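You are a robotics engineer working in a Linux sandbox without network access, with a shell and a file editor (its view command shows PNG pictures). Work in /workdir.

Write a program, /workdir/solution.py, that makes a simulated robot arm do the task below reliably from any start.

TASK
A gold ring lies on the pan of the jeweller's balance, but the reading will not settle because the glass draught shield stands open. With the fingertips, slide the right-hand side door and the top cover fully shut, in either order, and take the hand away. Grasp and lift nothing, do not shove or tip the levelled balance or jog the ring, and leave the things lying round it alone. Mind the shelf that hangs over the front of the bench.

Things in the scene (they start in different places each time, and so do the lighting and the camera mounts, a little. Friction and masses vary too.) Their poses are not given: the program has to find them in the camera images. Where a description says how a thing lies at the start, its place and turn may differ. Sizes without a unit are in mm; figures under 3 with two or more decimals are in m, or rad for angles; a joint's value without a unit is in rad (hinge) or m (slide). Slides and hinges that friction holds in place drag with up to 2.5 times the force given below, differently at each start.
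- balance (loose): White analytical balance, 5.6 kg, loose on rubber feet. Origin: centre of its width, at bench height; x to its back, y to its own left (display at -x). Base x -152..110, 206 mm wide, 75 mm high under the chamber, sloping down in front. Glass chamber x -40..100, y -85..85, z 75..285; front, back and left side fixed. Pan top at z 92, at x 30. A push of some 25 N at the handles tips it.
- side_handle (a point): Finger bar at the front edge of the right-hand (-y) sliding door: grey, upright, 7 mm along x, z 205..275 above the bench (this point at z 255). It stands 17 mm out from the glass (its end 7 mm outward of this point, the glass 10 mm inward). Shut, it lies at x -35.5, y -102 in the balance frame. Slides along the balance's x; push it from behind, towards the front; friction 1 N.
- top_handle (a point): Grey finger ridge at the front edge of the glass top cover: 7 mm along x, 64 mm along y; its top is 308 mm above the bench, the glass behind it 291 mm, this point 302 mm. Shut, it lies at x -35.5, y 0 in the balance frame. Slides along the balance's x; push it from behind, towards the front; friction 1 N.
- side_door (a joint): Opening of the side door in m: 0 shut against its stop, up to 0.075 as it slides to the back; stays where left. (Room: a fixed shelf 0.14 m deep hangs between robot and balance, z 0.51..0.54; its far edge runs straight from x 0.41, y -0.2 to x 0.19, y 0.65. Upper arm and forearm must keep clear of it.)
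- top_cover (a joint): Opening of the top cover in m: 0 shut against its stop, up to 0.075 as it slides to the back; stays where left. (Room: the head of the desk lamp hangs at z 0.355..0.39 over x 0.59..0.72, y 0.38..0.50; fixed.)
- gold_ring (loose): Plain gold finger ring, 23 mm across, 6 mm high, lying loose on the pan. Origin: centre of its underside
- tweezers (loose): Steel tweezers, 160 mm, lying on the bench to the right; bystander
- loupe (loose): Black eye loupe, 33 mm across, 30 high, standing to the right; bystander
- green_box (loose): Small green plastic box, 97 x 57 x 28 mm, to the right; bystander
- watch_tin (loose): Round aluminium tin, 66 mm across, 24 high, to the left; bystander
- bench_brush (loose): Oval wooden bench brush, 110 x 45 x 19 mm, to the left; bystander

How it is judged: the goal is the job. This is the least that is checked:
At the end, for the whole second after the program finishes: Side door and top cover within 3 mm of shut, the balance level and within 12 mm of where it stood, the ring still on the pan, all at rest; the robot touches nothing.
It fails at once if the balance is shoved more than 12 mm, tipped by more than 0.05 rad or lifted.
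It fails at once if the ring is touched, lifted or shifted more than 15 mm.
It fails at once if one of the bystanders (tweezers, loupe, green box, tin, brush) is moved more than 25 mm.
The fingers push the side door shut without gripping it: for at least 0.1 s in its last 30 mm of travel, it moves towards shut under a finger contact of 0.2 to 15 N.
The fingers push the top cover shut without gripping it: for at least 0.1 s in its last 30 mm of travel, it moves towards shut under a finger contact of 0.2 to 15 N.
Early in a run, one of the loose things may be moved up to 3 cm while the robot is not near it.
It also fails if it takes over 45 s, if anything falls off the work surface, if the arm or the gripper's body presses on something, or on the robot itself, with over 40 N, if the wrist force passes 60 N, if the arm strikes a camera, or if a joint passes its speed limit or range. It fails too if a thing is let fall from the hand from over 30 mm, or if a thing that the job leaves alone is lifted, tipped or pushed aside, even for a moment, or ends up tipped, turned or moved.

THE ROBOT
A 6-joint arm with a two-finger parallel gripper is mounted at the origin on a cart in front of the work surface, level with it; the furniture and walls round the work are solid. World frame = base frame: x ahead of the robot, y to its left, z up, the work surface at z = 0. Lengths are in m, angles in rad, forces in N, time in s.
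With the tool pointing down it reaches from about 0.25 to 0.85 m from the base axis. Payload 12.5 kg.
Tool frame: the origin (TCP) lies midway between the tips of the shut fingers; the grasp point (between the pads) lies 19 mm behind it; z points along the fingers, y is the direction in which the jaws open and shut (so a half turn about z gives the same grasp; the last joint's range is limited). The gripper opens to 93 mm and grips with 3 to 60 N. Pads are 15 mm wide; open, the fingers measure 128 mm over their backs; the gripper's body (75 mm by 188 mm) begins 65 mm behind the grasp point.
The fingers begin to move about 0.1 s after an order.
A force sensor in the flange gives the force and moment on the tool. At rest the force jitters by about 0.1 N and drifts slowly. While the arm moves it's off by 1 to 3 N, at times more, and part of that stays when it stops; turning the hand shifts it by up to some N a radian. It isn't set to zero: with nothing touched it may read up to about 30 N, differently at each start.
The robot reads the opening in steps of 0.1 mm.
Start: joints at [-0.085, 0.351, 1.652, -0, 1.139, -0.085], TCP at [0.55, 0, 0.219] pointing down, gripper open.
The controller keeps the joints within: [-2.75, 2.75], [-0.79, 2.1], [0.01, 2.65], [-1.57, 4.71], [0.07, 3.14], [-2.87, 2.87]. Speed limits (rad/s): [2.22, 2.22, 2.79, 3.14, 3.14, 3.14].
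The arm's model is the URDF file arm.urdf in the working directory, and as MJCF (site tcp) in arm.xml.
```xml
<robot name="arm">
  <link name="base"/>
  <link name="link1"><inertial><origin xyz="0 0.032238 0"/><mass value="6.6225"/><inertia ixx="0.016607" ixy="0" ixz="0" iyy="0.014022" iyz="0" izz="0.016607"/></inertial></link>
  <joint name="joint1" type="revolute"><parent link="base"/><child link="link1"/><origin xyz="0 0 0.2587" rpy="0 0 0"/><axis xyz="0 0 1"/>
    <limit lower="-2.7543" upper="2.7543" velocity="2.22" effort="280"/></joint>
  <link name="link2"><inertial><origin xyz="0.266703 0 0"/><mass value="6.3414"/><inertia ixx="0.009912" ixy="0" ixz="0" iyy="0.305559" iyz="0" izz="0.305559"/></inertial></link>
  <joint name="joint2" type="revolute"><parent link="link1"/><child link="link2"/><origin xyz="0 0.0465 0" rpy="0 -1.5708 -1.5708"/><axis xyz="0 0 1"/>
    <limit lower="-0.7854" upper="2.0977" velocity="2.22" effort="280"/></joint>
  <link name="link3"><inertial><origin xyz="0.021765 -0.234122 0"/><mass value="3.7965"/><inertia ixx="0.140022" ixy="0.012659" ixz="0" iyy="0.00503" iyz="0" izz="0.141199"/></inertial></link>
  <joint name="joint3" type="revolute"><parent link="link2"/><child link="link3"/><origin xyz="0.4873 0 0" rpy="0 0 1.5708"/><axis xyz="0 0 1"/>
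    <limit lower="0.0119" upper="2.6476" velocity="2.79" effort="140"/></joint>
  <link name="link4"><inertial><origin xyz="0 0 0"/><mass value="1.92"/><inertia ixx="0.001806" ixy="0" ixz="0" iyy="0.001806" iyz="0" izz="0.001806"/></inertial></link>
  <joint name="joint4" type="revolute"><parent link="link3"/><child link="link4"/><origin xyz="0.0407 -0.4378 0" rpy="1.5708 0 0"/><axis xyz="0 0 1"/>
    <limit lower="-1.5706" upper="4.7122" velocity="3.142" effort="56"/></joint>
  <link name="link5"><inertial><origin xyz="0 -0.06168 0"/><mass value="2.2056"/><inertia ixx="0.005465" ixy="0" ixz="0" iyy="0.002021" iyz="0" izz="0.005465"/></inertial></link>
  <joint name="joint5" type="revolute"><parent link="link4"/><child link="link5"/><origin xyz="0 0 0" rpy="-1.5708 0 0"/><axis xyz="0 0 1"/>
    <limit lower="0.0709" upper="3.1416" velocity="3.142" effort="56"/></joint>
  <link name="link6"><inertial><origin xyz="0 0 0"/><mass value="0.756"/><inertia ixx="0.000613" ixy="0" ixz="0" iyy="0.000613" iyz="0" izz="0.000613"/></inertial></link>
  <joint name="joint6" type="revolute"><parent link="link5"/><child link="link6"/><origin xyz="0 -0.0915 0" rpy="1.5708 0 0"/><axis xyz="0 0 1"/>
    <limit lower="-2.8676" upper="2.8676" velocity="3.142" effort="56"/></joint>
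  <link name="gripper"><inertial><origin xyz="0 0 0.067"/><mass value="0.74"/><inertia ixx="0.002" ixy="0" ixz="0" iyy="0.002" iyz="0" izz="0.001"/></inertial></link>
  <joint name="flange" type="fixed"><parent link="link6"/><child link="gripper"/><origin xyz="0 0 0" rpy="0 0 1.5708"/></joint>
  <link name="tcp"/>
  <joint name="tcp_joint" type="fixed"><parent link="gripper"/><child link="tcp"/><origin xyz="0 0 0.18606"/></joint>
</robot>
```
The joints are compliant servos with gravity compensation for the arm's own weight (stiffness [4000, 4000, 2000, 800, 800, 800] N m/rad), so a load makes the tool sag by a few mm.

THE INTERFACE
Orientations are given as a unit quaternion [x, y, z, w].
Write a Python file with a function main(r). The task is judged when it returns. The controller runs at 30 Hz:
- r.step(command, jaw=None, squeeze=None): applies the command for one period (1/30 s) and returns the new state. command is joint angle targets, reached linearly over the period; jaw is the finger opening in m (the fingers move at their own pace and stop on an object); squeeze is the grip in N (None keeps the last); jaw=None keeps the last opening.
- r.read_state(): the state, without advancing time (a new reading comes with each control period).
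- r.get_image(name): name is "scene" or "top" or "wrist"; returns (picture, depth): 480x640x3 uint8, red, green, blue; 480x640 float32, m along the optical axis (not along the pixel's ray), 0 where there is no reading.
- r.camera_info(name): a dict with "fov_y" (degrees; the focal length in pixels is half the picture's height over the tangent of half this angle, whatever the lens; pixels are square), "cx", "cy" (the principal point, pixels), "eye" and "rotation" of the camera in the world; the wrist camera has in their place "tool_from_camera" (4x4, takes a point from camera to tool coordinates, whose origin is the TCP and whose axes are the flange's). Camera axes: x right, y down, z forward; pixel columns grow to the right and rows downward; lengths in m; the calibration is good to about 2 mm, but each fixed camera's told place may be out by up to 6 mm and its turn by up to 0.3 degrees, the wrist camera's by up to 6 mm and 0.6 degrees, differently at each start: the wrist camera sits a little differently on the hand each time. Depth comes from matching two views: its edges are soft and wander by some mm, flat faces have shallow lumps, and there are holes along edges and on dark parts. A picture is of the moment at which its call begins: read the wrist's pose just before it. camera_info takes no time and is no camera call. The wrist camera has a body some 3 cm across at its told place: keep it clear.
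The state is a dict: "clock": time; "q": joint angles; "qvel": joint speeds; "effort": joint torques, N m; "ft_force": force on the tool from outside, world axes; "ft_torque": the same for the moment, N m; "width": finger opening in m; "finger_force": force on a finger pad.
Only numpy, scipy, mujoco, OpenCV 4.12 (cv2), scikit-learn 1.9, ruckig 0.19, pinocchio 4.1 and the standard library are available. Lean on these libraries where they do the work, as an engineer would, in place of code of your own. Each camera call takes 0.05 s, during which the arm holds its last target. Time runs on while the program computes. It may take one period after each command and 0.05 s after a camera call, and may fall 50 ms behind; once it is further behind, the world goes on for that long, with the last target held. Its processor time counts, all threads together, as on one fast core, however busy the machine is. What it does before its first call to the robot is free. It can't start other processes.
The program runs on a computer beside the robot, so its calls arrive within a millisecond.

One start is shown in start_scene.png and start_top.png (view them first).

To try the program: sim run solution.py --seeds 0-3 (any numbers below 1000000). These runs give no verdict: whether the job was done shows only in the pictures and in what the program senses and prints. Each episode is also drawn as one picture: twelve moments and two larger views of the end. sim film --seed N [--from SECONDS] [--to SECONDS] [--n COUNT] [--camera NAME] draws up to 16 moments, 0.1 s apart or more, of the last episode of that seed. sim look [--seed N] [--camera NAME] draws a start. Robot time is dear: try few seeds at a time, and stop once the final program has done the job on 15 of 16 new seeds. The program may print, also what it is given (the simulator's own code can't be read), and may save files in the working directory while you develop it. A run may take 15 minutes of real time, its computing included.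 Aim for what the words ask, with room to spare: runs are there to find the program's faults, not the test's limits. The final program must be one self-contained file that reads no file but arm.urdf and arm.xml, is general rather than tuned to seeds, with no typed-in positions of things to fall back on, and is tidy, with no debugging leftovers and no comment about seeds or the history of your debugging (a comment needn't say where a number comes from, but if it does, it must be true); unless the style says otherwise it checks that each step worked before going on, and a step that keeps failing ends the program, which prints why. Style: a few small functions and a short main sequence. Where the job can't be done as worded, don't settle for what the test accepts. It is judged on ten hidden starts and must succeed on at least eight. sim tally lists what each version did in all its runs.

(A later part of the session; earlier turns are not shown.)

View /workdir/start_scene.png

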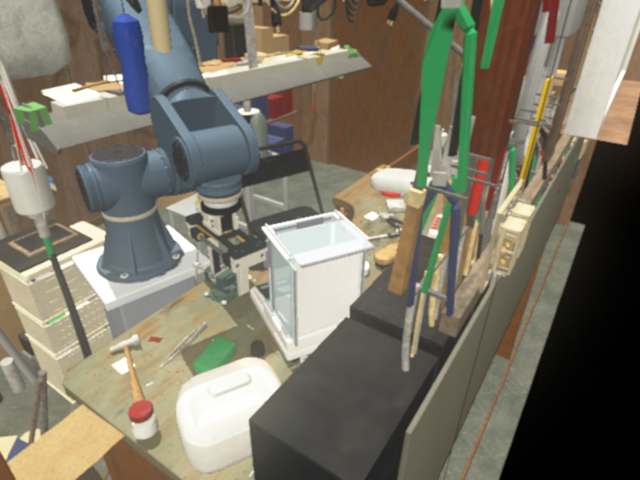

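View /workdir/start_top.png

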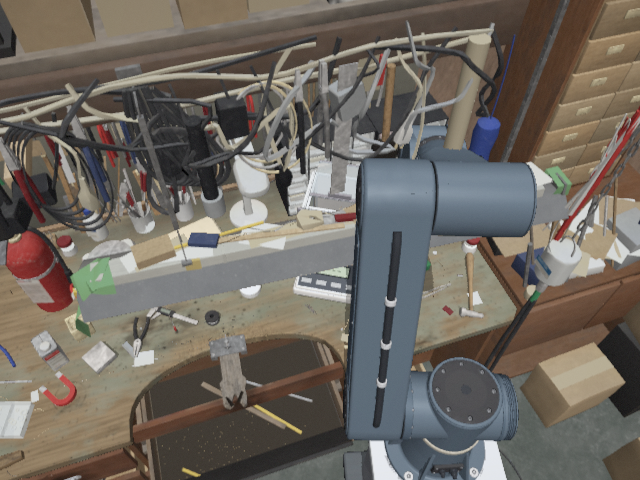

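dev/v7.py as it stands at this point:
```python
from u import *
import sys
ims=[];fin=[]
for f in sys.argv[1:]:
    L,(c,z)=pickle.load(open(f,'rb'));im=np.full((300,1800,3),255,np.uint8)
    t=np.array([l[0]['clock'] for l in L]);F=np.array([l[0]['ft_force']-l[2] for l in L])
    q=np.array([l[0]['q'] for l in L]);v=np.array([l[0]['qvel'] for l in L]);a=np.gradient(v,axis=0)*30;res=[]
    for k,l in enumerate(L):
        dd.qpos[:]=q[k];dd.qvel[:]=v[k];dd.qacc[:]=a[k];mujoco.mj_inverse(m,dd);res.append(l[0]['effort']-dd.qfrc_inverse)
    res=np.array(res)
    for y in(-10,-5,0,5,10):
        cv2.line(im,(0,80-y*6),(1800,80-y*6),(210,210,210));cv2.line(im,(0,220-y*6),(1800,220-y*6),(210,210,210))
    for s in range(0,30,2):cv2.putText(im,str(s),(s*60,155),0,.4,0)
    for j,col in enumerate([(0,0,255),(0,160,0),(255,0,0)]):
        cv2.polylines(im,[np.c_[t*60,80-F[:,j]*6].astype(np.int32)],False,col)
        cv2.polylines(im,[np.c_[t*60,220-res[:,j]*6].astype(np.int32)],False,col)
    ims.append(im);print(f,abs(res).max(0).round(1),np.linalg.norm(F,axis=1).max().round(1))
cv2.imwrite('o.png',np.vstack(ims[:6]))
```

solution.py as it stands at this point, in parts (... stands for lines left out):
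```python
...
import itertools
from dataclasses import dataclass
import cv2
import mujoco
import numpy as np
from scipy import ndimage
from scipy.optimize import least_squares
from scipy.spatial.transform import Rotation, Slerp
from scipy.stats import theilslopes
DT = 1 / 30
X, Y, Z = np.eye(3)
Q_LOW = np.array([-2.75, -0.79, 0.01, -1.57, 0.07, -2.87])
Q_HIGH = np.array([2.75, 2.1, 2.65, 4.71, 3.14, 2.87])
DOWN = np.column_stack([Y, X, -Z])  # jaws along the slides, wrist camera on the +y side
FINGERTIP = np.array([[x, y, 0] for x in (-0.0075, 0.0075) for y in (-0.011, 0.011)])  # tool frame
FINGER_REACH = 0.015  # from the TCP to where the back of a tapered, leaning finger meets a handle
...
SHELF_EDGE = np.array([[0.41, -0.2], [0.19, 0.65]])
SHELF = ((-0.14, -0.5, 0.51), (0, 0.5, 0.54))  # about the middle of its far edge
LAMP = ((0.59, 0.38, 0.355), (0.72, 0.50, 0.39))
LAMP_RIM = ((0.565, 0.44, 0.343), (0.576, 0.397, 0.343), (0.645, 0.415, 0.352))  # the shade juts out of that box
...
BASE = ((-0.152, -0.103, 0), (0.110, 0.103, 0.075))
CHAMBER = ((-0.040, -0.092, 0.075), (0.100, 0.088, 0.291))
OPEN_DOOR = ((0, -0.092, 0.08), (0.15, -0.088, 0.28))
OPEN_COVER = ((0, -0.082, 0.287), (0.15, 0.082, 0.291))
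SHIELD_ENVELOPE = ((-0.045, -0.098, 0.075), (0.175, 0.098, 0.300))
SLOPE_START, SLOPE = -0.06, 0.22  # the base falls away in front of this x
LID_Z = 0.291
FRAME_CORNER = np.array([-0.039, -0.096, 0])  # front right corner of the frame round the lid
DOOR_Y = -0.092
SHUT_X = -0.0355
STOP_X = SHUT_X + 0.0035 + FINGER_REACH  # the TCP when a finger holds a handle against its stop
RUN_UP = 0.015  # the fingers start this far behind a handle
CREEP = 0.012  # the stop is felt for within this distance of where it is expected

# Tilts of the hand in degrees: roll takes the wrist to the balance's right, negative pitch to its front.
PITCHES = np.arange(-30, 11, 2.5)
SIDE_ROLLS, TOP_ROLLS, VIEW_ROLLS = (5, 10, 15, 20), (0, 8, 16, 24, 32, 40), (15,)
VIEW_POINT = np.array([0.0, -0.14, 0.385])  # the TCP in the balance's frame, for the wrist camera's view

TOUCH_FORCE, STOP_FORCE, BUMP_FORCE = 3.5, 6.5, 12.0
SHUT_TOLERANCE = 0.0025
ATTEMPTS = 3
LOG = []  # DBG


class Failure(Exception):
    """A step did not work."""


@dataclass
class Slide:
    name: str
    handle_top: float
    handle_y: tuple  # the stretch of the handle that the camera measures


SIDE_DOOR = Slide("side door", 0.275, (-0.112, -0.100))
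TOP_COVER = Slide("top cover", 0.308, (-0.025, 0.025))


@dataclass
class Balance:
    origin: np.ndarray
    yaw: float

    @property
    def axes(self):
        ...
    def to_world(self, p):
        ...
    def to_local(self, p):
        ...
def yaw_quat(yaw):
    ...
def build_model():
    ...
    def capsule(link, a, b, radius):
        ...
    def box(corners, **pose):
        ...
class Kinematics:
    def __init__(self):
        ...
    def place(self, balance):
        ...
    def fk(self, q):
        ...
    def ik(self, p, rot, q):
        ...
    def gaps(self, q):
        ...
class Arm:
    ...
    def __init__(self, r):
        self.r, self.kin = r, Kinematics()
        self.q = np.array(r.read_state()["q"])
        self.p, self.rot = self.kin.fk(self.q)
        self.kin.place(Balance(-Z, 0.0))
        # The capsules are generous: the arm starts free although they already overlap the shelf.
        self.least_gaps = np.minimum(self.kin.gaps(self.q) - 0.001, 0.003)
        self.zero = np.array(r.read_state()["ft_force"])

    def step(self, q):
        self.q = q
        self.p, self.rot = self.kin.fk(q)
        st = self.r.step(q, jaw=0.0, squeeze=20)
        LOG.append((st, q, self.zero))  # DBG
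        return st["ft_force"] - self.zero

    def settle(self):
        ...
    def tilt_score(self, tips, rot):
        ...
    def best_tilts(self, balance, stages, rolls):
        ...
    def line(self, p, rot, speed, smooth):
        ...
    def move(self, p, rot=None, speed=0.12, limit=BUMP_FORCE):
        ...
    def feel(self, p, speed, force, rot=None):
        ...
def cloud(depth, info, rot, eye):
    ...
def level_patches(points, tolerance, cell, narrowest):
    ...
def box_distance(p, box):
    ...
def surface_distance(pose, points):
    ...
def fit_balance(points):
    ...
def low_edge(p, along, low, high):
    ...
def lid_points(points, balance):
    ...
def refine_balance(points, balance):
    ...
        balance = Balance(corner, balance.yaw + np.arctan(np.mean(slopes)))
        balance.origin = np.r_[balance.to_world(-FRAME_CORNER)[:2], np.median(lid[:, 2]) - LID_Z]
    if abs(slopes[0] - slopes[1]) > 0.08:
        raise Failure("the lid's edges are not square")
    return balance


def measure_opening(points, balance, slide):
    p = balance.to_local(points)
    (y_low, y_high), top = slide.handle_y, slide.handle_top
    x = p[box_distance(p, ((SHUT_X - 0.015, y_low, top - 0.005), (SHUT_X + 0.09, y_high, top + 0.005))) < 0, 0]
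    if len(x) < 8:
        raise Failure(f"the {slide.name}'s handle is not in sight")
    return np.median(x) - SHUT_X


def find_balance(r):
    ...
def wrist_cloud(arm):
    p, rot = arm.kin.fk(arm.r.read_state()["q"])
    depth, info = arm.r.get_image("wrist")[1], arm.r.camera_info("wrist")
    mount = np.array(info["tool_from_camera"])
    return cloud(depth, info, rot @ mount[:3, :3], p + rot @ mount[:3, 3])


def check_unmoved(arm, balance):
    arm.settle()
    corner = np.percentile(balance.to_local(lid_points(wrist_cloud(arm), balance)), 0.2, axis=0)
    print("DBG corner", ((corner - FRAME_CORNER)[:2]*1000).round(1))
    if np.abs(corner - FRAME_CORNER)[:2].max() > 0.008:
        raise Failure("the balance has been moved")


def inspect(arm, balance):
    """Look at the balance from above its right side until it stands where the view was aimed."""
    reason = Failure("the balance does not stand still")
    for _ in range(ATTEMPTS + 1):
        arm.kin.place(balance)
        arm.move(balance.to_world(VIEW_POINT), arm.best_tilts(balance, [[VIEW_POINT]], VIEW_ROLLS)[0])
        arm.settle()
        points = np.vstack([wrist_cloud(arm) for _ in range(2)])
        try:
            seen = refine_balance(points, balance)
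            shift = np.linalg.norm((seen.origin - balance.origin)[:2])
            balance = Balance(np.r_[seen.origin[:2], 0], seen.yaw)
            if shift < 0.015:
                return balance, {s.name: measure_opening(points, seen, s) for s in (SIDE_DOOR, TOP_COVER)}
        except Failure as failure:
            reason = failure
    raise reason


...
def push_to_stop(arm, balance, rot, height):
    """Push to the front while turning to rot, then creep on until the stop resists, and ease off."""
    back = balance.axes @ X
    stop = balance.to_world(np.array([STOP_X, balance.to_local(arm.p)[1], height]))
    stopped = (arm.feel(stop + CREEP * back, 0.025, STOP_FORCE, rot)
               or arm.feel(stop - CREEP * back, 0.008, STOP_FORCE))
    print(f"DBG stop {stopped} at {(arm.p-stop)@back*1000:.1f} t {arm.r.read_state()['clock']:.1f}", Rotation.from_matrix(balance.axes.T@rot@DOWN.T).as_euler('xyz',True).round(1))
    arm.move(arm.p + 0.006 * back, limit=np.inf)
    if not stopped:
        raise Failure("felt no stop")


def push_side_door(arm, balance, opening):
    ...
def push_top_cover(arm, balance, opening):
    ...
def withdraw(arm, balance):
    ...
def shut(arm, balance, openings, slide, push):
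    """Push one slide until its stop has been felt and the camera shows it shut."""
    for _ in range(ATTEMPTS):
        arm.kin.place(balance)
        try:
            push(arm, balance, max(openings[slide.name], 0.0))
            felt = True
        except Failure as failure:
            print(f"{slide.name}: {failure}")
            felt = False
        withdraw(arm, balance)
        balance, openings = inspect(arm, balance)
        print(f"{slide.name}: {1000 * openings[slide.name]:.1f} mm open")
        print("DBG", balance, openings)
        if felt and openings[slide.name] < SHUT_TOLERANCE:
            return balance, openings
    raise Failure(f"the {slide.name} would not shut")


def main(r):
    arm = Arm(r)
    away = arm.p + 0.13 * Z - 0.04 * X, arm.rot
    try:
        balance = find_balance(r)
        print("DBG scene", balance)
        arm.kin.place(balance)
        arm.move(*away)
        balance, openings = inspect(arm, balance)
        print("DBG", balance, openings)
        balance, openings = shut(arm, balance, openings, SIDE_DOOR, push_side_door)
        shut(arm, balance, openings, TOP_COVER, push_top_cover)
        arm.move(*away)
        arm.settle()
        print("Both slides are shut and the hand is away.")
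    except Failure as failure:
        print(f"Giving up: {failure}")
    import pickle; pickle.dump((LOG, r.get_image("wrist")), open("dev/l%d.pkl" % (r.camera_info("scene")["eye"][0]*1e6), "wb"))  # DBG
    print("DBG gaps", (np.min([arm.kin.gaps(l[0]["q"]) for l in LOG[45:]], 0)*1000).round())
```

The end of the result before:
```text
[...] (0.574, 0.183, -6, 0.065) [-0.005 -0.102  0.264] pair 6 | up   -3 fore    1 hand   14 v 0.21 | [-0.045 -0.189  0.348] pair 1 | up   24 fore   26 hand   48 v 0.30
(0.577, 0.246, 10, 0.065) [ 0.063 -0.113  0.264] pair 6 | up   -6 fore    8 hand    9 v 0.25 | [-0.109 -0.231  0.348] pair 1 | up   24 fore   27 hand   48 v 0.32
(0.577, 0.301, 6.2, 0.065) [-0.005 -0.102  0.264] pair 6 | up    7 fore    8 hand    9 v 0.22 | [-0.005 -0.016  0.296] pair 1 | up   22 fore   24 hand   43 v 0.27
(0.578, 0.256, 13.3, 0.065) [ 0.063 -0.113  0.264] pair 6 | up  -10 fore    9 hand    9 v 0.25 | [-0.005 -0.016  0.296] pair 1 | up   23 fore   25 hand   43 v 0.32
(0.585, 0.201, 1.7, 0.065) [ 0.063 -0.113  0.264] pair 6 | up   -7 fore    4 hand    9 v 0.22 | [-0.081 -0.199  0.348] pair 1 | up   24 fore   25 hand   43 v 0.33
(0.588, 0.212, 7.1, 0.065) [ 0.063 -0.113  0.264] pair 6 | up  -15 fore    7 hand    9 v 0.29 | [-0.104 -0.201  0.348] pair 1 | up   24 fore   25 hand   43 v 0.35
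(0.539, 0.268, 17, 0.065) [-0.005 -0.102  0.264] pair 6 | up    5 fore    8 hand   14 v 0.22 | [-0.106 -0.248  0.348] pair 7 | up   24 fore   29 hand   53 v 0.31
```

```bash
cd /workdir; sed -i 's/SHIELD_ENVELOPE = .*/SHIELD_ENVELOPE = ((-0.042, -0.097, 0.075), (0.175, 0.097, 0.294))/' solution.py; (cd dev; python t6.py | cut -d'|' -f2 | tr '\n' ';'; rm l*.pkl); echo; sim run solution.py --seeds 20-23; cd dev; python v7.py $(ls -tr l*.pkl)
```

View /workdir/dev/o.png

```text
 up    9 fore   12 hand   33 v 0.20 ; up    8 fore    9 hand   29 v 0.20 ; up   -3 fore    2 hand   24 v 0.23 ; up   -0 fore    0 hand   12 v 0.27 ; up   -1 fore   -4 hand   12 v 0.28 ; up    0 fore   -4 hand   12 v 0.23 ; up    0 fore   -2 hand    8 v 0.26 ; up   -3 fore    1 hand   20 v 0.21 ; up   -0 fore    4 hand   12 v 0.25 ; up    7 fore    8 hand   16 v 0.22 ; up    0 fore    1 hand    8 v 0.25 ; up   -2 fore   -1 hand   12 v 0.22 ; up   -5 fore   -2 hand    8 v 0.26 ; up    5 fore    8 hand   20 v 0.22 ;
seed 20: ran (25.92 s, 0.78 s of it while the program computed)
  peaks (forces smoothed over 0.04 s; joint_speed as a share of its limit): {'wrist_N': 7.67, 'joint_speed': 0.35}
  printed:
    DBG scene Balance(origin=array([0.58757137, 0.21134633, 0.        ]), yaw=np.float64(0.1356471478422893))
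    DBG Balance(origin=array([0.58428936, 0.21127821, 0.        ]), yaw=np.float64(0.1215633962018853)) {'side door': np.float64(0.05246754908932132), 'top cover': np.float64(0.04687141915089473)}
    DBG corner [2.1 0.9]
    DBG touch True 4.3 [  5.  -22.5  -0. ]
    DBG stop True at 3.9 t 11.0 [ 5.  -7.5 -0. ]
    side door: -1.7 mm open
    DBG Balance(origin=array([0.58458562, 0.21119176, 0.        ]), yaw=np.float64(0.1254728651539116)) {'side door': np.float64(-0.00171950613438214), 'top cover': np.float64(0.04671970114005605)}
    DBG top [  0.  -17.5  -0. ]
    DBG stop True at 2.8 t 20.4 [ 0. -5. -0.]
    top cover: 0.7 mm open
    DBG Balance(origin=array([0.58344904, 0.21111081, 0.        ]), yaw=np.float64(0.12083039772516285)) {'side door': np.float64(0.00025421845157935774), 'top cover': np.float64(0.0007103584088976947)}
    Both slides are shut and the hand is away.
    DBG gaps [ 11.  -1.  -1.  59.  24. 100. 100. 100.  66.  16. 100. 100. 100.  85.
      64. 100. 100. 100. 100.  99. 100. 100. 100. 100. 100. 100. 100. 100.
     100.]
seed 21: ran (27.76 s, 0.97 s of it while the program computed)
  peaks (forces smoothed over 0.04 s; joint_speed as a share of its limit): {'wrist_N': 8.11, 'joint_speed': 0.3}
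  printed:
    DBG scene Balance(origin=array([0.57374874, 0.18316054, 0.        ]), yaw=np.float64(-0.1151928790579504))
    DBG Balance(origin=array([0.57384088, 0.18835756, 0.        ]), yaw=np.float64(-0.11259503776006809)) {'side door': np.float64(0.060540287845917265), 'top cover': np.float64(0.05447245037735469)}
    DBG corner [-0.4  0.4]
    DBG touch True 1.4 [  5.  -17.5   0. ]
    DBG stop True at -1.8 t 11.2 [5. 0. 0.]
    side door: -1.7 mm open
    DBG Balance(origin=array([0.57487343, 0.18866527, 0.        ]), yaw=np.float64(-0.1154625329895247)) {'side door': np.float64(-0.0017302706314956742), 'top cover': np.float64(0.05416431122579967)}
    DBG top [  0. -15.  -0.]
    DBG stop True at -1.2 t 21.2 [ 0.  -2.5 -0. ]
    top cover: -1.5 mm open
    DBG Balance(origin=array([0.57478313, 0.18947074, 0.        ]), yaw=np.float64(-0.1322057174970447)) {'side door': np.float64(0.0002035967119677698), 'top cover': np.float64(-0.0014911393250502739)}
    Both slides are shut and the hand is away.
    DBG gaps [ 12.  -2.  -1.  59.  30. 100. 100. 100.  66.  20. 100. 100. 100.  91.
      69. 100. 100. 100. 100. 100. 100. 100. 100. 100. 100. 100. 100. 100.
     100.]
seed 22: ran (26.1 s, 0.82 s of it while the program computed)
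  peaks (forces smoothed over 0.04 s; joint_speed as a share of its limit): {'wrist_N': 7.25, 'joint_speed': 0.37}
  printed:
    DBG scene Balance(origin=array([0.57271922, 0.2249207 , 0.        ]), yaw=np.float64(0.20155606625179243))
    DBG Balance(origin=array([0.5761838 , 0.22094441, 0.        ]), yaw=np.float64(0.2268087492730948)) {'side door': np.float64(0.02980948040331748), 'top cover': np.float64(0.05093299425759838)}
    DBG corner [ 0.9 -0.5]
    DBG touch True 3.8 [  5. -20.   0.]
    DBG stop True at 0.7 t 10.4 [  5. -10.  -0.]
    side door: -1.1 mm open
    DBG Balance(origin=array([0.57610684, 0.22096213, 0.        ]), yaw=np.float64(0.2229643159882422)) {'side door': np.float64(-0.0010964453056784979), 'top cover': np.float64(0.051249657466669395)}
    DBG top [ -0. -15.   0.]
    DBG stop True at 0.1 t 20.3 [ 0.  -2.5 -0. ]
    top cover: 0.9 mm open
    DBG Balance(origin=array([0.57507132, 0.22070246, 0.        ]), yaw=np.float64(0.22163872327301024)) {'side door': np.float64(0.00015503791075779233), 'top cover': np.float64(0.0009297037354219079)}
    Both slides are shut and the hand is away.
    DBG gaps [ 14.   2.   0.  59.  33. 100. 100. 100.  66.  26. 100. 100. 100.  92.
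      67. 100. 100. 100. 100. 100.  98. 100. 100. 100. 100. 100. 100. 100.
     100.]
seed 23: ran (28.12 s, 0.84 s of it while the program computed)
  peaks (forces smoothed over 0.04 s; joint_speed as a share of its limit): {'wrist_N': 6.11, 'joint_speed': 0.29}
  printed:
    DBG scene Balance(origin=array([0.53140964, 0.32084268, 0.        ]), yaw=np.float64(0.0032059588724163753))
    DBG Balance(origin=array([0.53689135, 0.31857535, 0.        ]), yaw=np.float64(0.0036231894611322675)) {'side door': np.float64(0.051892434405488505), 'top cover': np.float64(0.04650071207384358)}
    DBG corner [-1.3  0.9]
    DBG touch True 5.9 [ 5. -5. -0.]
    DBG stop True at -6.1 t 12.7 [ 5. 10.  0.]
    side door: -0.5 mm open
    DBG Balance(origin=array([0.53650832, 0.31779481, 0.        ]), yaw=np.float64(0.004276921509461974)) {'side door': np.float64(-0.0005175348914862599), 'top cover': np.float64(0.04707100390195024)}
    DBG top [ 0.  -7.5 -0. ]
    DBG stop True at -2.8 t 22.5 [0. 0. 0.]
    top cover: -0.3 mm open
    DBG Balance(origin=array([0.53702759, 0.3181715 , 0.        ]), yaw=np.float64(-0.004230445441206234)) {'side door': np.float64(-3.31252195483675e-05), 'top cover': np.float64(-0.0002504707614458049)}
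    Both slides are shut and the hand is away.
    DBG gaps [  4.   3.  14.  59.  39.  71.  83.  83.  66.  32.  34.  51.  51.  97.
      74.  53.  77.  77. 100. 100.  54.  78.  78.  70.  66.  66.  68.  66.
      66.]
seed 20 drawn, picture: /workdir/pics/film_41_20.png
seed 21 drawn, picture: /workdir/pics/film_41_21.png
seed 22 drawn, picture: /workdir/pics/film_41_22.png
seed 23 drawn, picture: /workdir/pics/film_41_23.png
4 run
l1208318.pkl [18.5 16.3  4.6  4.5  2.   4.2] 8.2
l1217042.pkl [16.1 13.9  4.3  3.7  2.   4. ] 8.3
l1223826.pkl [14.6 14.7  3.3  2.   1.8  2. ] 7.5
l1224305.pkl [14.8 13.4  3.3  2.5  2.1  2.5] 8.6
```

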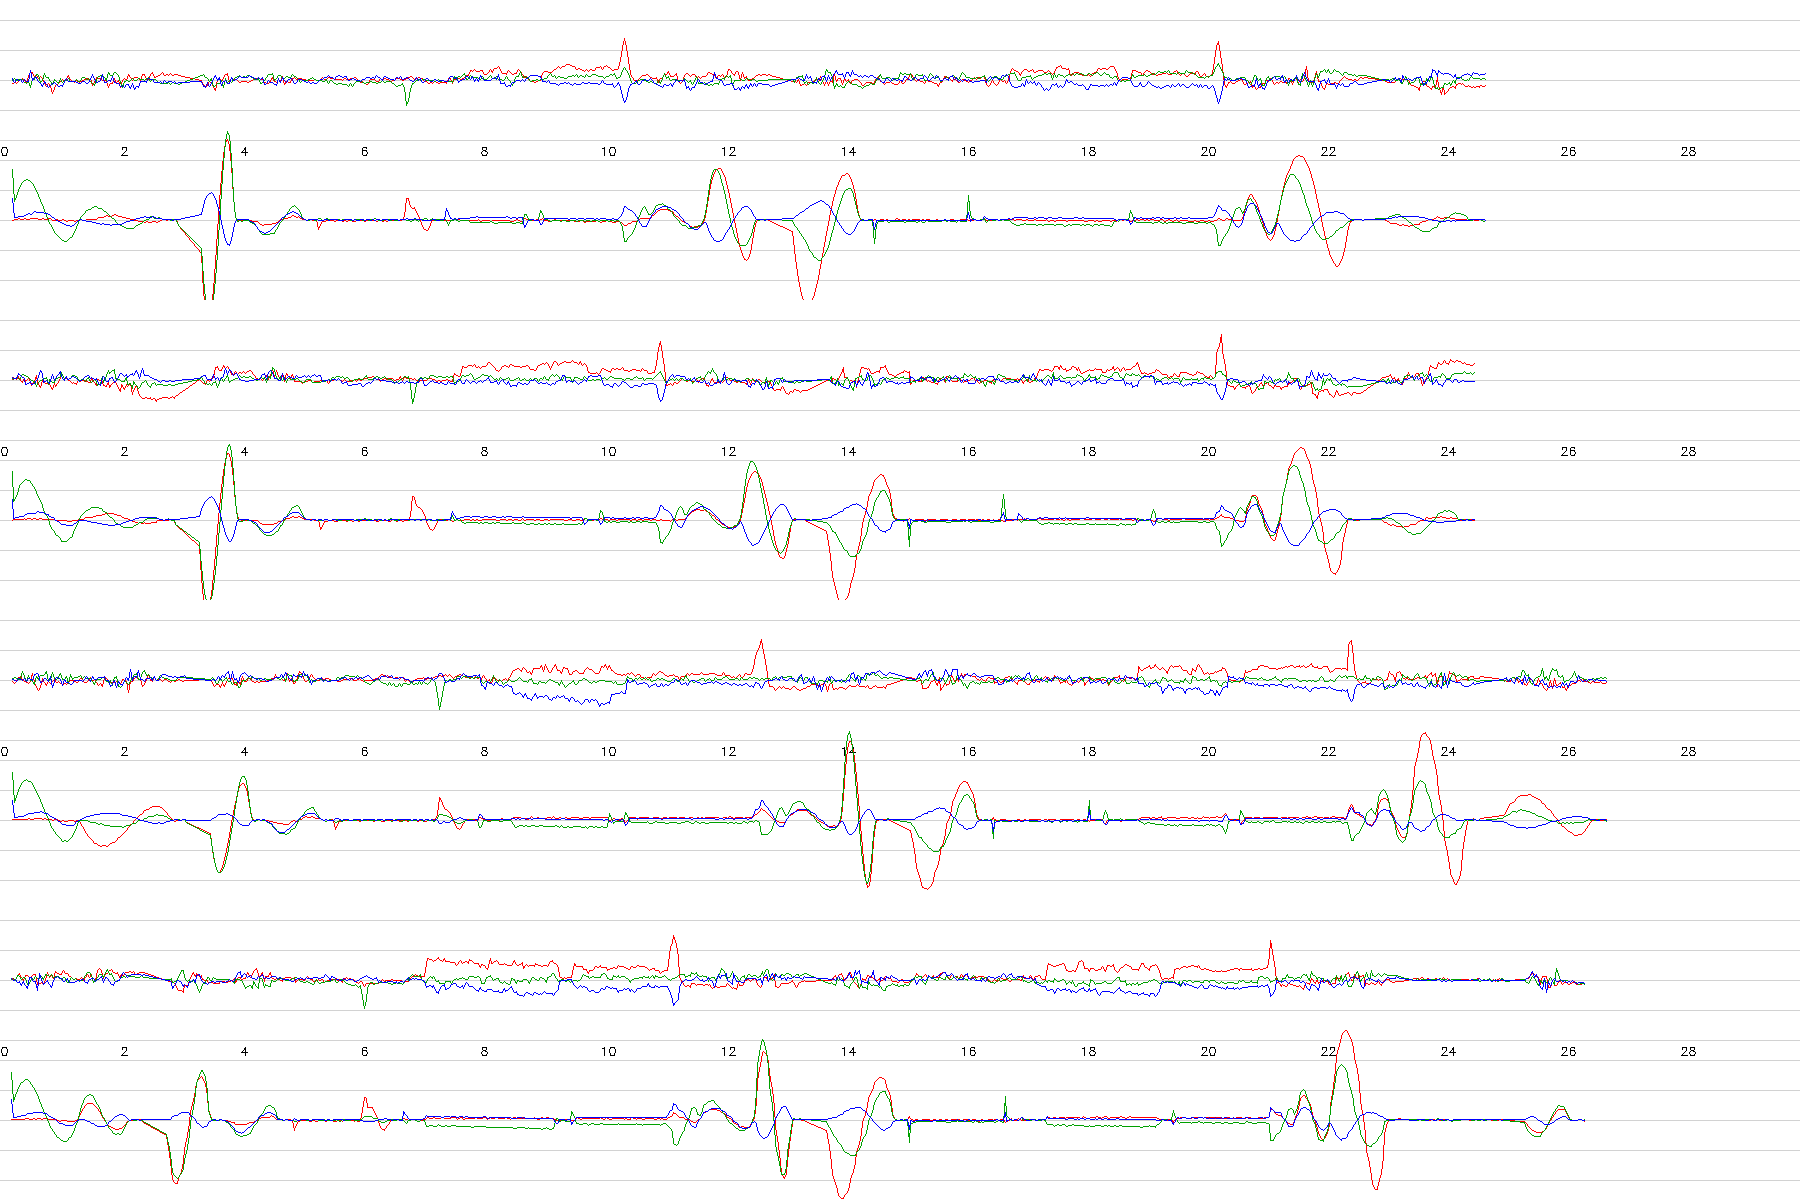

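```bash
cd /workdir; python - <<'E'
import re
s=open('solution.py').read()
s=''.join(l for l in s.splitlines(True) if 'DBG' not in l)
def rep(a,b):
    global s
    assert s.count(a)==1,a
    s=s.replace(a,b)
rep('''        st = self.r.step(q, jaw=0.0, squeeze=20)
        return st["ft_force"] - self.zero''','''        return self.r.step(q, jaw=0.0, squeeze=20)["ft_force"] - self.zero''')
s=s.replace('inspect(','look(')
rep('stop - CREEP * back','stop - 1.5 * CREEP * back')
rep('CREEP = 0.012  # the stop is felt for within this distance of where it is expected','CREEP = 0.012  # the push slows down this far before the stop')
rep('''        self.kin.place(Balance(-Z, 0.0))
        # The capsules are generous: the arm starts free although they already overlap the shelf.
''','''        self.kin.place(Balance(-Z, 0.0))  # out of the way until it has been found
        # The arm starts free although its capsules already overlap the shelf: those may come as near again.
''')
rep('''        self.q = q
        self.p,''','''        """Command one period and return the force on the hand."""
        self.q = q
        self.p,''')
rep('''def check_unmoved(arm, balance):
''','''def check_unmoved(arm, balance):
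    """Make sure that the lid's front right corner is still where it was measured."""
''')
rep('''def measure_opening(points, balance, slide):
''','''def measure_opening(points, balance, slide):
    """How far the top of the slide's handle lies behind its shut place."""
''')
rep('''    """Look at the balance from above its right side until it stands where the view was aimed."""''','''    """Measure the balance and both openings from above its right side, aiming anew if it stands elsewhere."""''')
rep('@dataclass\nclass Slide','@dataclass(frozen=True)\nclass Slide')
s=s.replace('{s.name: measure','{s: measure').replace('openings[slide.name]','openings[slide]')
rep('''        print(f"{slide.name}: {1000 * openings[slide]:.1f} mm open")
''','''        print(f"{slide.name}: {1000 * before:.1f} mm open before the push, {1000 * openings[slide]:.1f} mm after")
''')
rep('''        try:
            push(arm, balance, max(openings[slide], 0.0))''','''        before = openings[slide]
        try:
            push(arm, balance, max(before, 0.0))''')
s=s[:s.index('def main(r)')]+'''def main(r):
    arm = Arm(r)
    away = arm.p + 0.13 * Z - 0.04 * X, arm.rot
    try:
        balance = find_balance(r)
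        arm.kin.place(balance)
        arm.move(*away)
        found, openings = look(arm, balance)
        balance, openings = shut(arm, found, openings, SIDE_DOOR, push_side_door)
        balance, openings = shut(arm, balance, openings, TOP_COVER, push_top_cover)
        arm.move(*away)
        arm.settle()
        if openings[SIDE_DOOR] > SHUT_TOLERANCE:
            raise Failure("the side door has come open again")
        shift = np.linalg.norm(balance.origin - found.origin)
        print(f"Both slides are shut; the balance is {1000 * shift:.1f} mm from where it was first measured.")
    except Failure as failure:
        print(f"Giving up: {failure}")
'''
open('solution.py','w').write(s)
open('dev/fault.py','w').write(s+'''
_look,_feel,_find=look,Arm.feel,find_balance
N={'look':0,'creep':0}
def find_balance(r):
    b=_find(r);b.origin=b.origin+[.015,.026,0];return b
def look(arm,b):
    b,o=_look(arm,b);N['look']+=1
    if N['look']==1: b=Balance(b.origin+[-.01,.025,0],b.yaw)
    return b,o
def feel(self,p,speed,force,rot=None):
    if speed<.01 and force==STOP_FORCE:
        N['creep']+=1
        if N['creep']==1: return True
    return _feel(self,p,speed,force,rot)
Arm.feel=feel
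''')
E
cat solution.py; sim run dev/fault.py --seeds 24
```

```text
"""Slide the side door and the top cover of a balance's draught shield shut with the fingertips.

The scene camera finds the balance, the wrist camera measures it and its handles, and the shut
fingers push each handle from behind until the force sensor feels the stop. For each move the hand
is tilted so as to keep the arm as far as possible from the shelf and the lamp.
"""
import itertools
from dataclasses import dataclass

import cv2
import mujoco
import numpy as np
from scipy import ndimage
from scipy.optimize import least_squares
from scipy.spatial.transform import Rotation, Slerp
from scipy.stats import theilslopes

DT = 1 / 30
X, Y, Z = np.eye(3)
Q_LOW = np.array([-2.75, -0.79, 0.01, -1.57, 0.07, -2.87])
Q_HIGH = np.array([2.75, 2.1, 2.65, 4.71, 3.14, 2.87])
DOWN = np.column_stack([Y, X, -Z])  # jaws along the slides, wrist camera on the +y side
FINGERTIP = np.array([[x, y, 0] for x in (-0.0075, 0.0075) for y in (-0.011, 0.011)])  # tool frame
FINGER_REACH = 0.015  # from the TCP to where the back of a tapered, leaning finger meets a handle

# The room, in the world frame. Boxes are (low corner, high corner).
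SHELF_EDGE = np.array([[0.41, -0.2], [0.19, 0.65]])
SHELF = ((-0.14, -0.5, 0.51), (0, 0.5, 0.54))  # about the middle of its far edge
LAMP = ((0.59, 0.38, 0.355), (0.72, 0.50, 0.39))
LAMP_RIM = ((0.565, 0.44, 0.343), (0.576, 0.397, 0.343), (0.645, 0.415, 0.352))  # the shade juts out of that box

# The balance, in its own frame.
BASE = ((-0.152, -0.103, 0), (0.110, 0.103, 0.075))
CHAMBER = ((-0.040, -0.092, 0.075), (0.100, 0.088, 0.291))
OPEN_DOOR = ((0, -0.092, 0.08), (0.15, -0.088, 0.28))
OPEN_COVER = ((0, -0.082, 0.287), (0.15, 0.082, 0.291))
SHIELD_ENVELOPE = ((-0.042, -0.097, 0.075), (0.175, 0.097, 0.294))
SLOPE_START, SLOPE = -0.06, 0.22  # the base falls away in front of this x
LID_Z = 0.291
FRAME_CORNER = np.array([-0.039, -0.096, 0])  # front right corner of the frame round the lid
DOOR_Y = -0.092
SHUT_X = -0.0355
STOP_X = SHUT_X + 0.0035 + FINGER_REACH  # the TCP when a finger holds a handle against its stop
RUN_UP = 0.015  # the fingers start this far behind a handle
CREEP = 0.012  # the push slows down this far before the stop

# Tilts of the hand in degrees: roll takes the wrist to the balance's right, negative pitch to its front.
PITCHES = np.arange(-30, 11, 2.5)
SIDE_ROLLS, TOP_ROLLS, VIEW_ROLLS = (5, 10, 15, 20), (0, 8, 16, 24, 32, 40), (15,)
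VIEW_POINT = np.array([0.0, -0.14, 0.385])  # the TCP in the balance's frame, for the wrist camera's view

TOUCH_FORCE, STOP_FORCE, BUMP_FORCE = 3.5, 6.5, 12.0
SHUT_TOLERANCE = 0.0025
ATTEMPTS = 3


class Failure(Exception):
    """A step did not work."""


@dataclass(frozen=True)
class Slide:
    name: str
    handle_top: float
    handle_y: tuple  # the stretch of the handle that the camera measures


SIDE_DOOR = Slide("side door", 0.275, (-0.112, -0.100))
TOP_COVER = Slide("top cover", 0.308, (-0.025, 0.025))


@dataclass
class Balance:
    origin: np.ndarray
    yaw: float

    @property
    def axes(self):
        c, s = np.cos(self.yaw), np.sin(self.yaw)
        return np.array([[c, -s, 0], [s, c, 0], [0, 0, 1]])

    def to_world(self, p):
        return p @ self.axes.T + self.origin

    def to_local(self, p):
        return (p - self.origin) @ self.axes


# ---------------------------------------------------------------- kinematics and clearance

def yaw_quat(yaw):
    return [np.cos(yaw / 2), 0, 0, np.sin(yaw / 2)]


def build_model():
    """The arm wrapped in capsules, the obstacles as boxes, and the pairs to keep apart."""
    spec = mujoco.MjSpec.from_file("arm.xml")

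    def capsule(link, a, b, radius):
        return spec.body(link).add_geom(type=mujoco.mjtGeom.mjGEOM_CAPSULE, fromto=[*a, *b], size=[radius, 0, 0])

    def box(corners, **pose):
        low, high = np.array(corners)
        return spec.worldbody.add_body(**pose).add_geom(
            type=mujoco.mjtGeom.mjGEOM_BOX, pos=(low + high) / 2, size=(high - low) / 2)

    arm = [capsule("link2", (0, 0.026, z), (0.487, 0.026, z), 0.04) for z in (0.10, 0.165)]
    arm += [capsule("link3", (0.0407, -0.05, 0), (0.0407, -0.4378, 0), 0.057)]
    hand = [capsule("gripper", (x, -0.083, 0.082), (x, 0.083, 0.082), 0.026) for x in (-0.019, 0.019)]
    hand += [capsule("gripper", (0, 0, -0.09), (0, 0, 0.03), 0.05),
             capsule("gripper", (0.03, 0, 0.02), (0.0765, -0.006, 0.02), 0.025)]
    fingers = [capsule("gripper", (0, y, 0.10), (0, y / 2, 0.178), 0.01) for y in (-0.01, 0.01)]
    dx, dy = SHELF_EDGE[1] - SHELF_EDGE[0]
    shelf = box(SHELF, pos=[*SHELF_EDGE.mean(0), 0], quat=yaw_quat(np.arctan2(-dx, dy)))
    lamp = [box(LAMP), *(capsule("world", a, b, 0.018) for a, b in zip(LAMP_RIM, LAMP_RIM[1:]))]
    shield = box(SHIELD_ENVELOPE, mocap=True)
    model = spec.compile()
    pairs = [*itertools.product(arm, [shelf]), *itertools.product(hand, [shelf, shield, *lamp]),
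             *itertools.product(fingers, lamp)]
    return model, [(a.id, b.id) for a, b in pairs]


class Kinematics:
    def __init__(self):
        self.model, self.pairs = build_model()
        self.data = mujoco.MjData(self.model)

    def place(self, balance):
        self.data.mocap_pos[0], self.data.mocap_quat[0] = balance.origin, yaw_quat(balance.yaw)

    def fk(self, q):
        self.data.qpos[:] = q
        mujoco.mj_kinematics(self.model, self.data)
        return self.data.site_xpos[0].copy(), self.data.site_xmat[0].reshape(3, 3).copy()

    def ik(self, p, rot, q):
        jac = np.zeros((6, 6))
        for _ in range(40):
            p_now, rot_now = self.fk(q)
            error = np.r_[p - p_now, cv2.Rodrigues(rot @ rot_now.T)[0].ravel()]
            if np.abs(error).max() < 2e-5 and np.all((q > Q_LOW + 0.03) & (q < Q_HIGH - 0.03)):
                return q
            mujoco.mj_comPos(self.model, self.data)
            mujoco.mj_jacSite(self.model, self.data, jac[:3], jac[3:], 0)
            q = q + np.clip(np.linalg.solve(jac.T @ jac + 1e-5 * np.eye(6), jac.T @ error), -0.3, 0.3)
        raise Failure(f"cannot reach {p.round(3)}")

    def gaps(self, q):
        self.fk(q)
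        return np.array([mujoco.mj_geomDistance(self.model, self.data, a, b, 0.1, None) for a, b in self.pairs])


# ---------------------------------------------------------------- motion

class Arm:
    """Straight-line moves of the shut hand, checked for room beforehand and watched by the force sensor."""

    def __init__(self, r):
        self.r, self.kin = r, Kinematics()
        self.q = np.array(r.read_state()["q"])
        self.p, self.rot = self.kin.fk(self.q)
        self.kin.place(Balance(-Z, 0.0))  # out of the way until it has been found
        # The arm starts free although its capsules already overlap the shelf: those may come as near again.
        self.least_gaps = np.minimum(self.kin.gaps(self.q) - 0.001, 0.003)
        self.zero = np.array(r.read_state()["ft_force"])

    def step(self, q):
        """Command one period and return the force on the hand."""
        self.q = q
        self.p, self.rot = self.kin.fk(q)
        return self.r.step(q, jaw=0.0, squeeze=20)["ft_force"] - self.zero

    def settle(self):
        """Come to rest and zero the force sensor."""
        forces = [self.step(self.q) for _ in range(8)]
        self.zero = self.zero + np.mean(forces[3:], axis=0)

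    def tilt_score(self, tips, rot):
        """The room round the arm with the TCP at each of the tips; 3 cm is as good as more."""
        try:
            gaps = np.array([self.kin.gaps(self.kin.ik(tip, rot, self.q)) for tip in tips])
        except Failure:
            return -np.inf
        lean = np.arccos(np.clip(-rot[2, 2], -1, 1))
        return min(gaps.min(), 0.03) - 0.006 * lean if np.all(gaps > self.least_gaps + 0.002) else -np.inf

    def best_tilts(self, balance, stages, rolls):
        """One orientation for each stage (tips in the balance's frame): a shared roll, and a pitch of its own."""
        options = []
        for roll in rolls:
            tilts = Rotation.from_euler("xy", [(roll, pitch) for pitch in PITCHES], degrees=True)
            rots = balance.axes @ tilts.as_matrix() @ DOWN
            scores = np.array([[self.tilt_score(balance.to_world(np.array(tips)), rot) for rot in rots]
                               for tips in stages])
            options.append((scores.max(1).min(), rots[scores.argmax(1)]))
        score, rots = max(options, key=lambda option: option[0])
        if score == -np.inf:
            raise Failure("no tilt of the hand keeps clear of the shelf and the lamp")
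        return rots

    def line(self, p, rot, speed, smooth):
        """Yield the joint targets of a straight move, one for each period."""
        start, q = self.p, self.q
        turns = Rotation.from_matrix([self.rot, self.rot if rot is None else rot])
        angle = (turns[1] * turns[0].inv()).magnitude()
        duration = max(np.linalg.norm(p - start) / speed, angle / (0.45 if smooth else 0.2), 0.4)
        u = np.linspace(0, 1, int(duration / DT) + 1)[1:]
        if smooth:
            u = np.clip(u ** 3 * (10 - 15 * u + 6 * u ** 2), 0, 1)
        for share, rot_now in zip(u, Slerp([0, 1], turns)(u).as_matrix()):
            q = self.kin.ik(start + share * (p - start), rot_now, q)
            if np.any(self.kin.gaps(q) < self.least_gaps):
                raise Failure(f"no room on the way to {p.round(3)}")
            yield q

    def move(self, p, rot=None, speed=0.12, limit=BUMP_FORCE):
        for q in list(self.line(p, rot, speed, smooth=True)):
            if np.linalg.norm(self.step(q)) > limit:
                raise Failure("the hand bumped into something")

    def feel(self, p, speed, force, rot=None):
        """Creep towards p. True as soon as something resists with the given force, False on arriving."""
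        self.settle()
        way = (p - self.p) / np.linalg.norm(p - self.p)
        for q in self.line(p, rot, speed, smooth=False):
            felt = self.step(q)
            if -felt @ way > force:
                return True
            if np.linalg.norm(felt) > BUMP_FORCE:
                raise Failure("the fingers caught on something")
        return False


# ---------------------------------------------------------------- perception

def cloud(depth, info, rot, eye):
    """World points of a depth picture, without the smeared ones along edges."""
    focal = 240 / np.tan(np.radians(info["fov_y"]) / 2)
    spread = cv2.morphologyEx(depth, cv2.MORPH_GRADIENT, np.ones((3, 3)))
    v, u = np.nonzero((depth > 0) & (spread < 0.03 * depth))
    z = depth[v, u]
    return np.c_[(u - info["cx"]) / focal * z, (v - info["cy"]) / focal * z, z] @ rot.T + eye


def level_patches(points, tolerance, cell, narrowest):
    """Connected groups of the points at the lid's height, ignoring parts under `narrowest` cells wide."""
    points = points[(np.abs(points[:, 2] - LID_Z) < tolerance) & (np.hypot(*points[:, :2].T) < 1.1)]
    if not len(points):
        return []
    index = tuple(((points[:, :2] - points[:, :2].min(0)) / cell).astype(int).T + 2)
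    grid = np.zeros(np.max(index, axis=1) + 3, bool)
    grid[index] = True
    labels, count = ndimage.label(ndimage.binary_opening(ndimage.binary_closing(grid), np.ones((narrowest,) * 2)))
    return [points[labels[index] == k + 1] for k in range(count)]


def box_distance(p, box):
    low, high = np.array(box)
    outside = np.maximum(low - p, p - high)
    return np.linalg.norm(np.maximum(outside, 0), axis=1) + np.minimum(outside.max(1), 0)


def surface_distance(pose, points):
    """Signed distance of points from a half-open balance at pose (x, y, z, yaw)."""
    p = Balance(pose[:3], pose[3]).to_local(points)
    base = np.maximum(box_distance(p, BASE), p[:, 2] - BASE[1][2] - SLOPE * (p[:, 0] - SLOPE_START))
    return np.min([base, *(box_distance(p, b) for b in (CHAMBER, OPEN_DOOR, OPEN_COVER))], axis=0)


def fit_balance(points):
    """Fit the balance's shape under every lid-sized patch, facing every way, and keep the best."""
    fits = []
    for patch in level_patches(points, 0.022, 0.008, 4):
        if len(patch) < 100:
            continue
        centre, size, _ = cv2.minAreaRect(patch[:, :2].astype(np.float32))
        if min(size) < 0.06 or max(size) > 0.26:
            continue
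        near = points[(np.linalg.norm(points[:, :2] - centre, axis=1) < 0.22) & (np.abs(points[:, 2] - 0.17) < 0.145)]
        near = near[::max(len(near) // 500, 1)]
        for yaw in np.arange(8) * np.pi / 4:
            guess = np.r_[centre - 0.06 * np.array([np.cos(yaw), np.sin(yaw)]), 0, yaw]
            fit = least_squares(surface_distance, guess, args=(near,), loss="cauchy", f_scale=0.005,
                                x_scale=[1, 1, 1, 10], max_nfev=25)
            fits.append((np.mean(np.abs(fit.fun) < 0.006), fit.x))
    share, pose = max(fits, key=lambda f: f[0], default=(0, None))
    if share < 0.5:
        raise Failure("the scene camera does not show the balance")
    return Balance(np.r_[pose[:2], 0], pose[3])


def low_edge(p, along, low, high):
    """Outline points on the low side of p, one for each 4 mm of the axis `along`."""
    strips = [p[np.abs(p[:, along] - at) < 0.002] for at in np.arange(low, high, 0.004)]
    edge = np.array([s[s[:, 1 - along].argmin()] for s in strips if len(s) > 3])
    if len(edge) < 0.6 * len(strips):
        raise Failure("the edge of the lid is hidden")
    return edge


def lid_points(points, balance):
    near = box_distance(balance.to_local(points), CHAMBER) < 0.05
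    lid = max(level_patches(points[near], 0.014, 0.003, 1), key=len, default=[])
    if len(lid) < 2000:
        raise Failure("the wrist camera does not show the lid")
    return lid


def refine_balance(points, balance):
    """The pose from the front and right edges of the lid's frame. Its z is the camera's error in height."""
    lid = lid_points(points, balance)
    for _ in range(3):
        p = balance.to_local(lid)
        front, right = np.percentile(p[:, :2], 0.5, axis=0)
        right_edge = low_edge(p, 0, front + 0.012, front + 0.125)
        front_edge = low_edge(p, 1, right + 0.012, right + 0.16)
        slopes = theilslopes(right_edge[:, 1], right_edge[:, 0])[0], -theilslopes(front_edge[:, 0], front_edge[:, 1])[0]
        corner = balance.to_world(np.array([np.median(front_edge[:, 0]), np.median(right_edge[:, 1]), 0]))
        balance = Balance(corner, balance.yaw + np.arctan(np.mean(slopes)))
        balance.origin = np.r_[balance.to_world(-FRAME_CORNER)[:2], np.median(lid[:, 2]) - LID_Z]
    if abs(slopes[0] - slopes[1]) > 0.08:
        raise Failure("the lid's edges are not square")
    return balance


def measure_opening(points, balance, slide):
    """How far the top of the slide's handle lies behind its shut place."""
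    p = balance.to_local(points)
    (y_low, y_high), top = slide.handle_y, slide.handle_top
    x = p[box_distance(p, ((SHUT_X - 0.015, y_low, top - 0.005), (SHUT_X + 0.09, y_high, top + 0.005))) < 0, 0]
    if len(x) < 8:
        raise Failure(f"the {slide.name}'s handle is not in sight")
    return np.median(x) - SHUT_X


def find_balance(r):
    for _ in range(ATTEMPTS):
        info = r.camera_info("scene")
        try:
            return fit_balance(cloud(r.get_image("scene")[1], info,
                                     Rotation.from_quat(info["rotation"]).as_matrix(), info["eye"]))
        except Failure as failure:
            reason = failure
    raise reason


def wrist_cloud(arm):
    p, rot = arm.kin.fk(arm.r.read_state()["q"])
    depth, info = arm.r.get_image("wrist")[1], arm.r.camera_info("wrist")
    mount = np.array(info["tool_from_camera"])
    return cloud(depth, info, rot @ mount[:3, :3], p + rot @ mount[:3, 3])


def check_unmoved(arm, balance):
    """Make sure that the lid's front right corner is still where it was measured."""
    arm.settle()
    corner = np.percentile(balance.to_local(lid_points(wrist_cloud(arm), balance)), 0.2, axis=0)
    if np.abs(corner - FRAME_CORNER)[:2].max() > 0.008:
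        raise Failure("the balance has been moved")


def look(arm, balance):
    """Measure the balance and both openings from above its right side, aiming anew if it stands elsewhere."""
    reason = Failure("the balance does not stand still")
    for _ in range(ATTEMPTS + 1):
        arm.kin.place(balance)
        arm.move(balance.to_world(VIEW_POINT), arm.best_tilts(balance, [[VIEW_POINT]], VIEW_ROLLS)[0])
        arm.settle()
        points = np.vstack([wrist_cloud(arm) for _ in range(2)])
        try:
            seen = refine_balance(points, balance)
            shift = np.linalg.norm((seen.origin - balance.origin)[:2])
            balance = Balance(np.r_[seen.origin[:2], 0], seen.yaw)
            if shift < 0.015:
                return balance, {s: measure_opening(points, seen, s) for s in (SIDE_DOOR, TOP_COVER)}
        except Failure as failure:
            reason = failure
    raise reason


# ---------------------------------------------------------------- the job

def push_to_stop(arm, balance, rot, height):
    """Push to the front while turning to rot, then creep on until the stop resists, and ease off."""
    back = balance.axes @ X
    stop = balance.to_world(np.array([STOP_X, balance.to_local(arm.p)[1], height]))
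    stopped = (arm.feel(stop + CREEP * back, 0.025, STOP_FORCE, rot)
               or arm.feel(stop - 1.5 * CREEP * back, 0.008, STOP_FORCE))
    arm.move(arm.p + 0.006 * back, limit=np.inf)
    if not stopped:
        raise Failure("felt no stop")


def push_side_door(arm, balance, opening):
    """Come down behind the bar, find the glass by touch, and push along it a few mm off."""
    x, y, z = STOP_X + opening + RUN_UP, DOOR_Y - 0.013, SIDE_DOOR.handle_top - 0.011
    stages = [[(x, y - 0.008, z), (x, y + 0.008, z)], [(STOP_X - 0.005, y, z)]]
    first, last = arm.best_tilts(balance, stages, SIDE_ROLLS)
    beside, inward = balance.to_world(np.array([x, y, z])), balance.axes @ Y
    arm.move(beside - 0.015 * inward + 0.06 * Z, first)
    check_unmoved(arm, balance)
    arm.move(beside - 0.008 * inward, speed=0.07)
    touched = arm.feel(beside + 0.018 * inward, 0.008, TOUCH_FORCE)
    arm.move(arm.p - 0.005 * inward, limit=np.inf)
    if not touched:
        raise Failure("did not feel the glass")
    push_to_stop(arm, balance, last, z)


def push_top_cover(arm, balance, opening):
    """Come down behind the ridge, on the half away from the lamp, and push 5 mm above the glass."""
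    x, y, z = STOP_X + opening + RUN_UP, -0.016, LID_Z + 0.005
    first, last = arm.best_tilts(balance, [[(x, y, z + 0.005)], [(STOP_X, y, z + 0.005)]], TOP_ROLLS)
    z_first, z_last = (z - (FINGERTIP @ rot[2]).min() for rot in (first, last))
    behind = balance.to_world(np.array([x, y, z_first]))
    arm.move(behind - 0.04 * first[:, 2], first)
    if arm.feel(behind, 0.025, STOP_FORCE):
        raise Failure("the fingers landed on the cover")
    push_to_stop(arm, balance, last, z_last)


def withdraw(arm, balance):
    """Lift the fingers above the handles, drawing them to the balance's right on the way."""
    rise = max(TOP_COVER.handle_top + 0.03 - arm.p[2], 0.0)
    arm.move(arm.p + rise * Z - 0.02 * balance.axes @ Y, speed=0.08, limit=np.inf)


def shut(arm, balance, openings, slide, push):
    """Push one slide until its stop has been felt and the camera shows it shut."""
    for _ in range(ATTEMPTS):
        arm.kin.place(balance)
        before = openings[slide]
        try:
            push(arm, balance, max(before, 0.0))
            felt = True
        except Failure as failure:
            print(f"{slide.name}: {failure}")
            felt = False
        withdraw(arm, balance)
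        balance, openings = look(arm, balance)
        print(f"{slide.name}: {1000 * before:.1f} mm open before the push, {1000 * openings[slide]:.1f} mm after")
        if felt and openings[slide] < SHUT_TOLERANCE:
            return balance, openings
    raise Failure(f"the {slide.name} would not shut")


def main(r):
    arm = Arm(r)
    away = arm.p + 0.13 * Z - 0.04 * X, arm.rot
    try:
        balance = find_balance(r)
        arm.kin.place(balance)
        arm.move(*away)
        found, openings = look(arm, balance)
        balance, openings = shut(arm, found, openings, SIDE_DOOR, push_side_door)
        balance, openings = shut(arm, balance, openings, TOP_COVER, push_top_cover)
        arm.move(*away)
        arm.settle()
        if openings[SIDE_DOOR] > SHUT_TOLERANCE:
            raise Failure("the side door has come open again")
        shift = np.linalg.norm(balance.origin - found.origin)
        print(f"Both slides are shut; the balance is {1000 * shift:.1f} mm from where it was first measured.")
    except Failure as failure:
        print(f"Giving up: {failure}")
seed 24: ran (35.79 s, 1.39 s of it while the program computed)
  peaks (forces smoothed over 0.04 s; joint_speed as a share of its limit): {'wrist_N': 6.68, 'joint_speed': 0.31}
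  printed:
    side door: the balance has been moved
    side door: 54.6 mm open before the push, 54.3 mm after
    side door: 54.3 mm open before the push, 3.2 mm after
    side door: 3.2 mm open before the push, -1.5 mm after
    top cover: 61.2 mm open before the push, 0.5 mm after
    Both slides are shut; the balance is 26.7 mm from where it was first measured.
seed 24 drawn, picture: /workdir/pics/film_42_24.png
1 run
```

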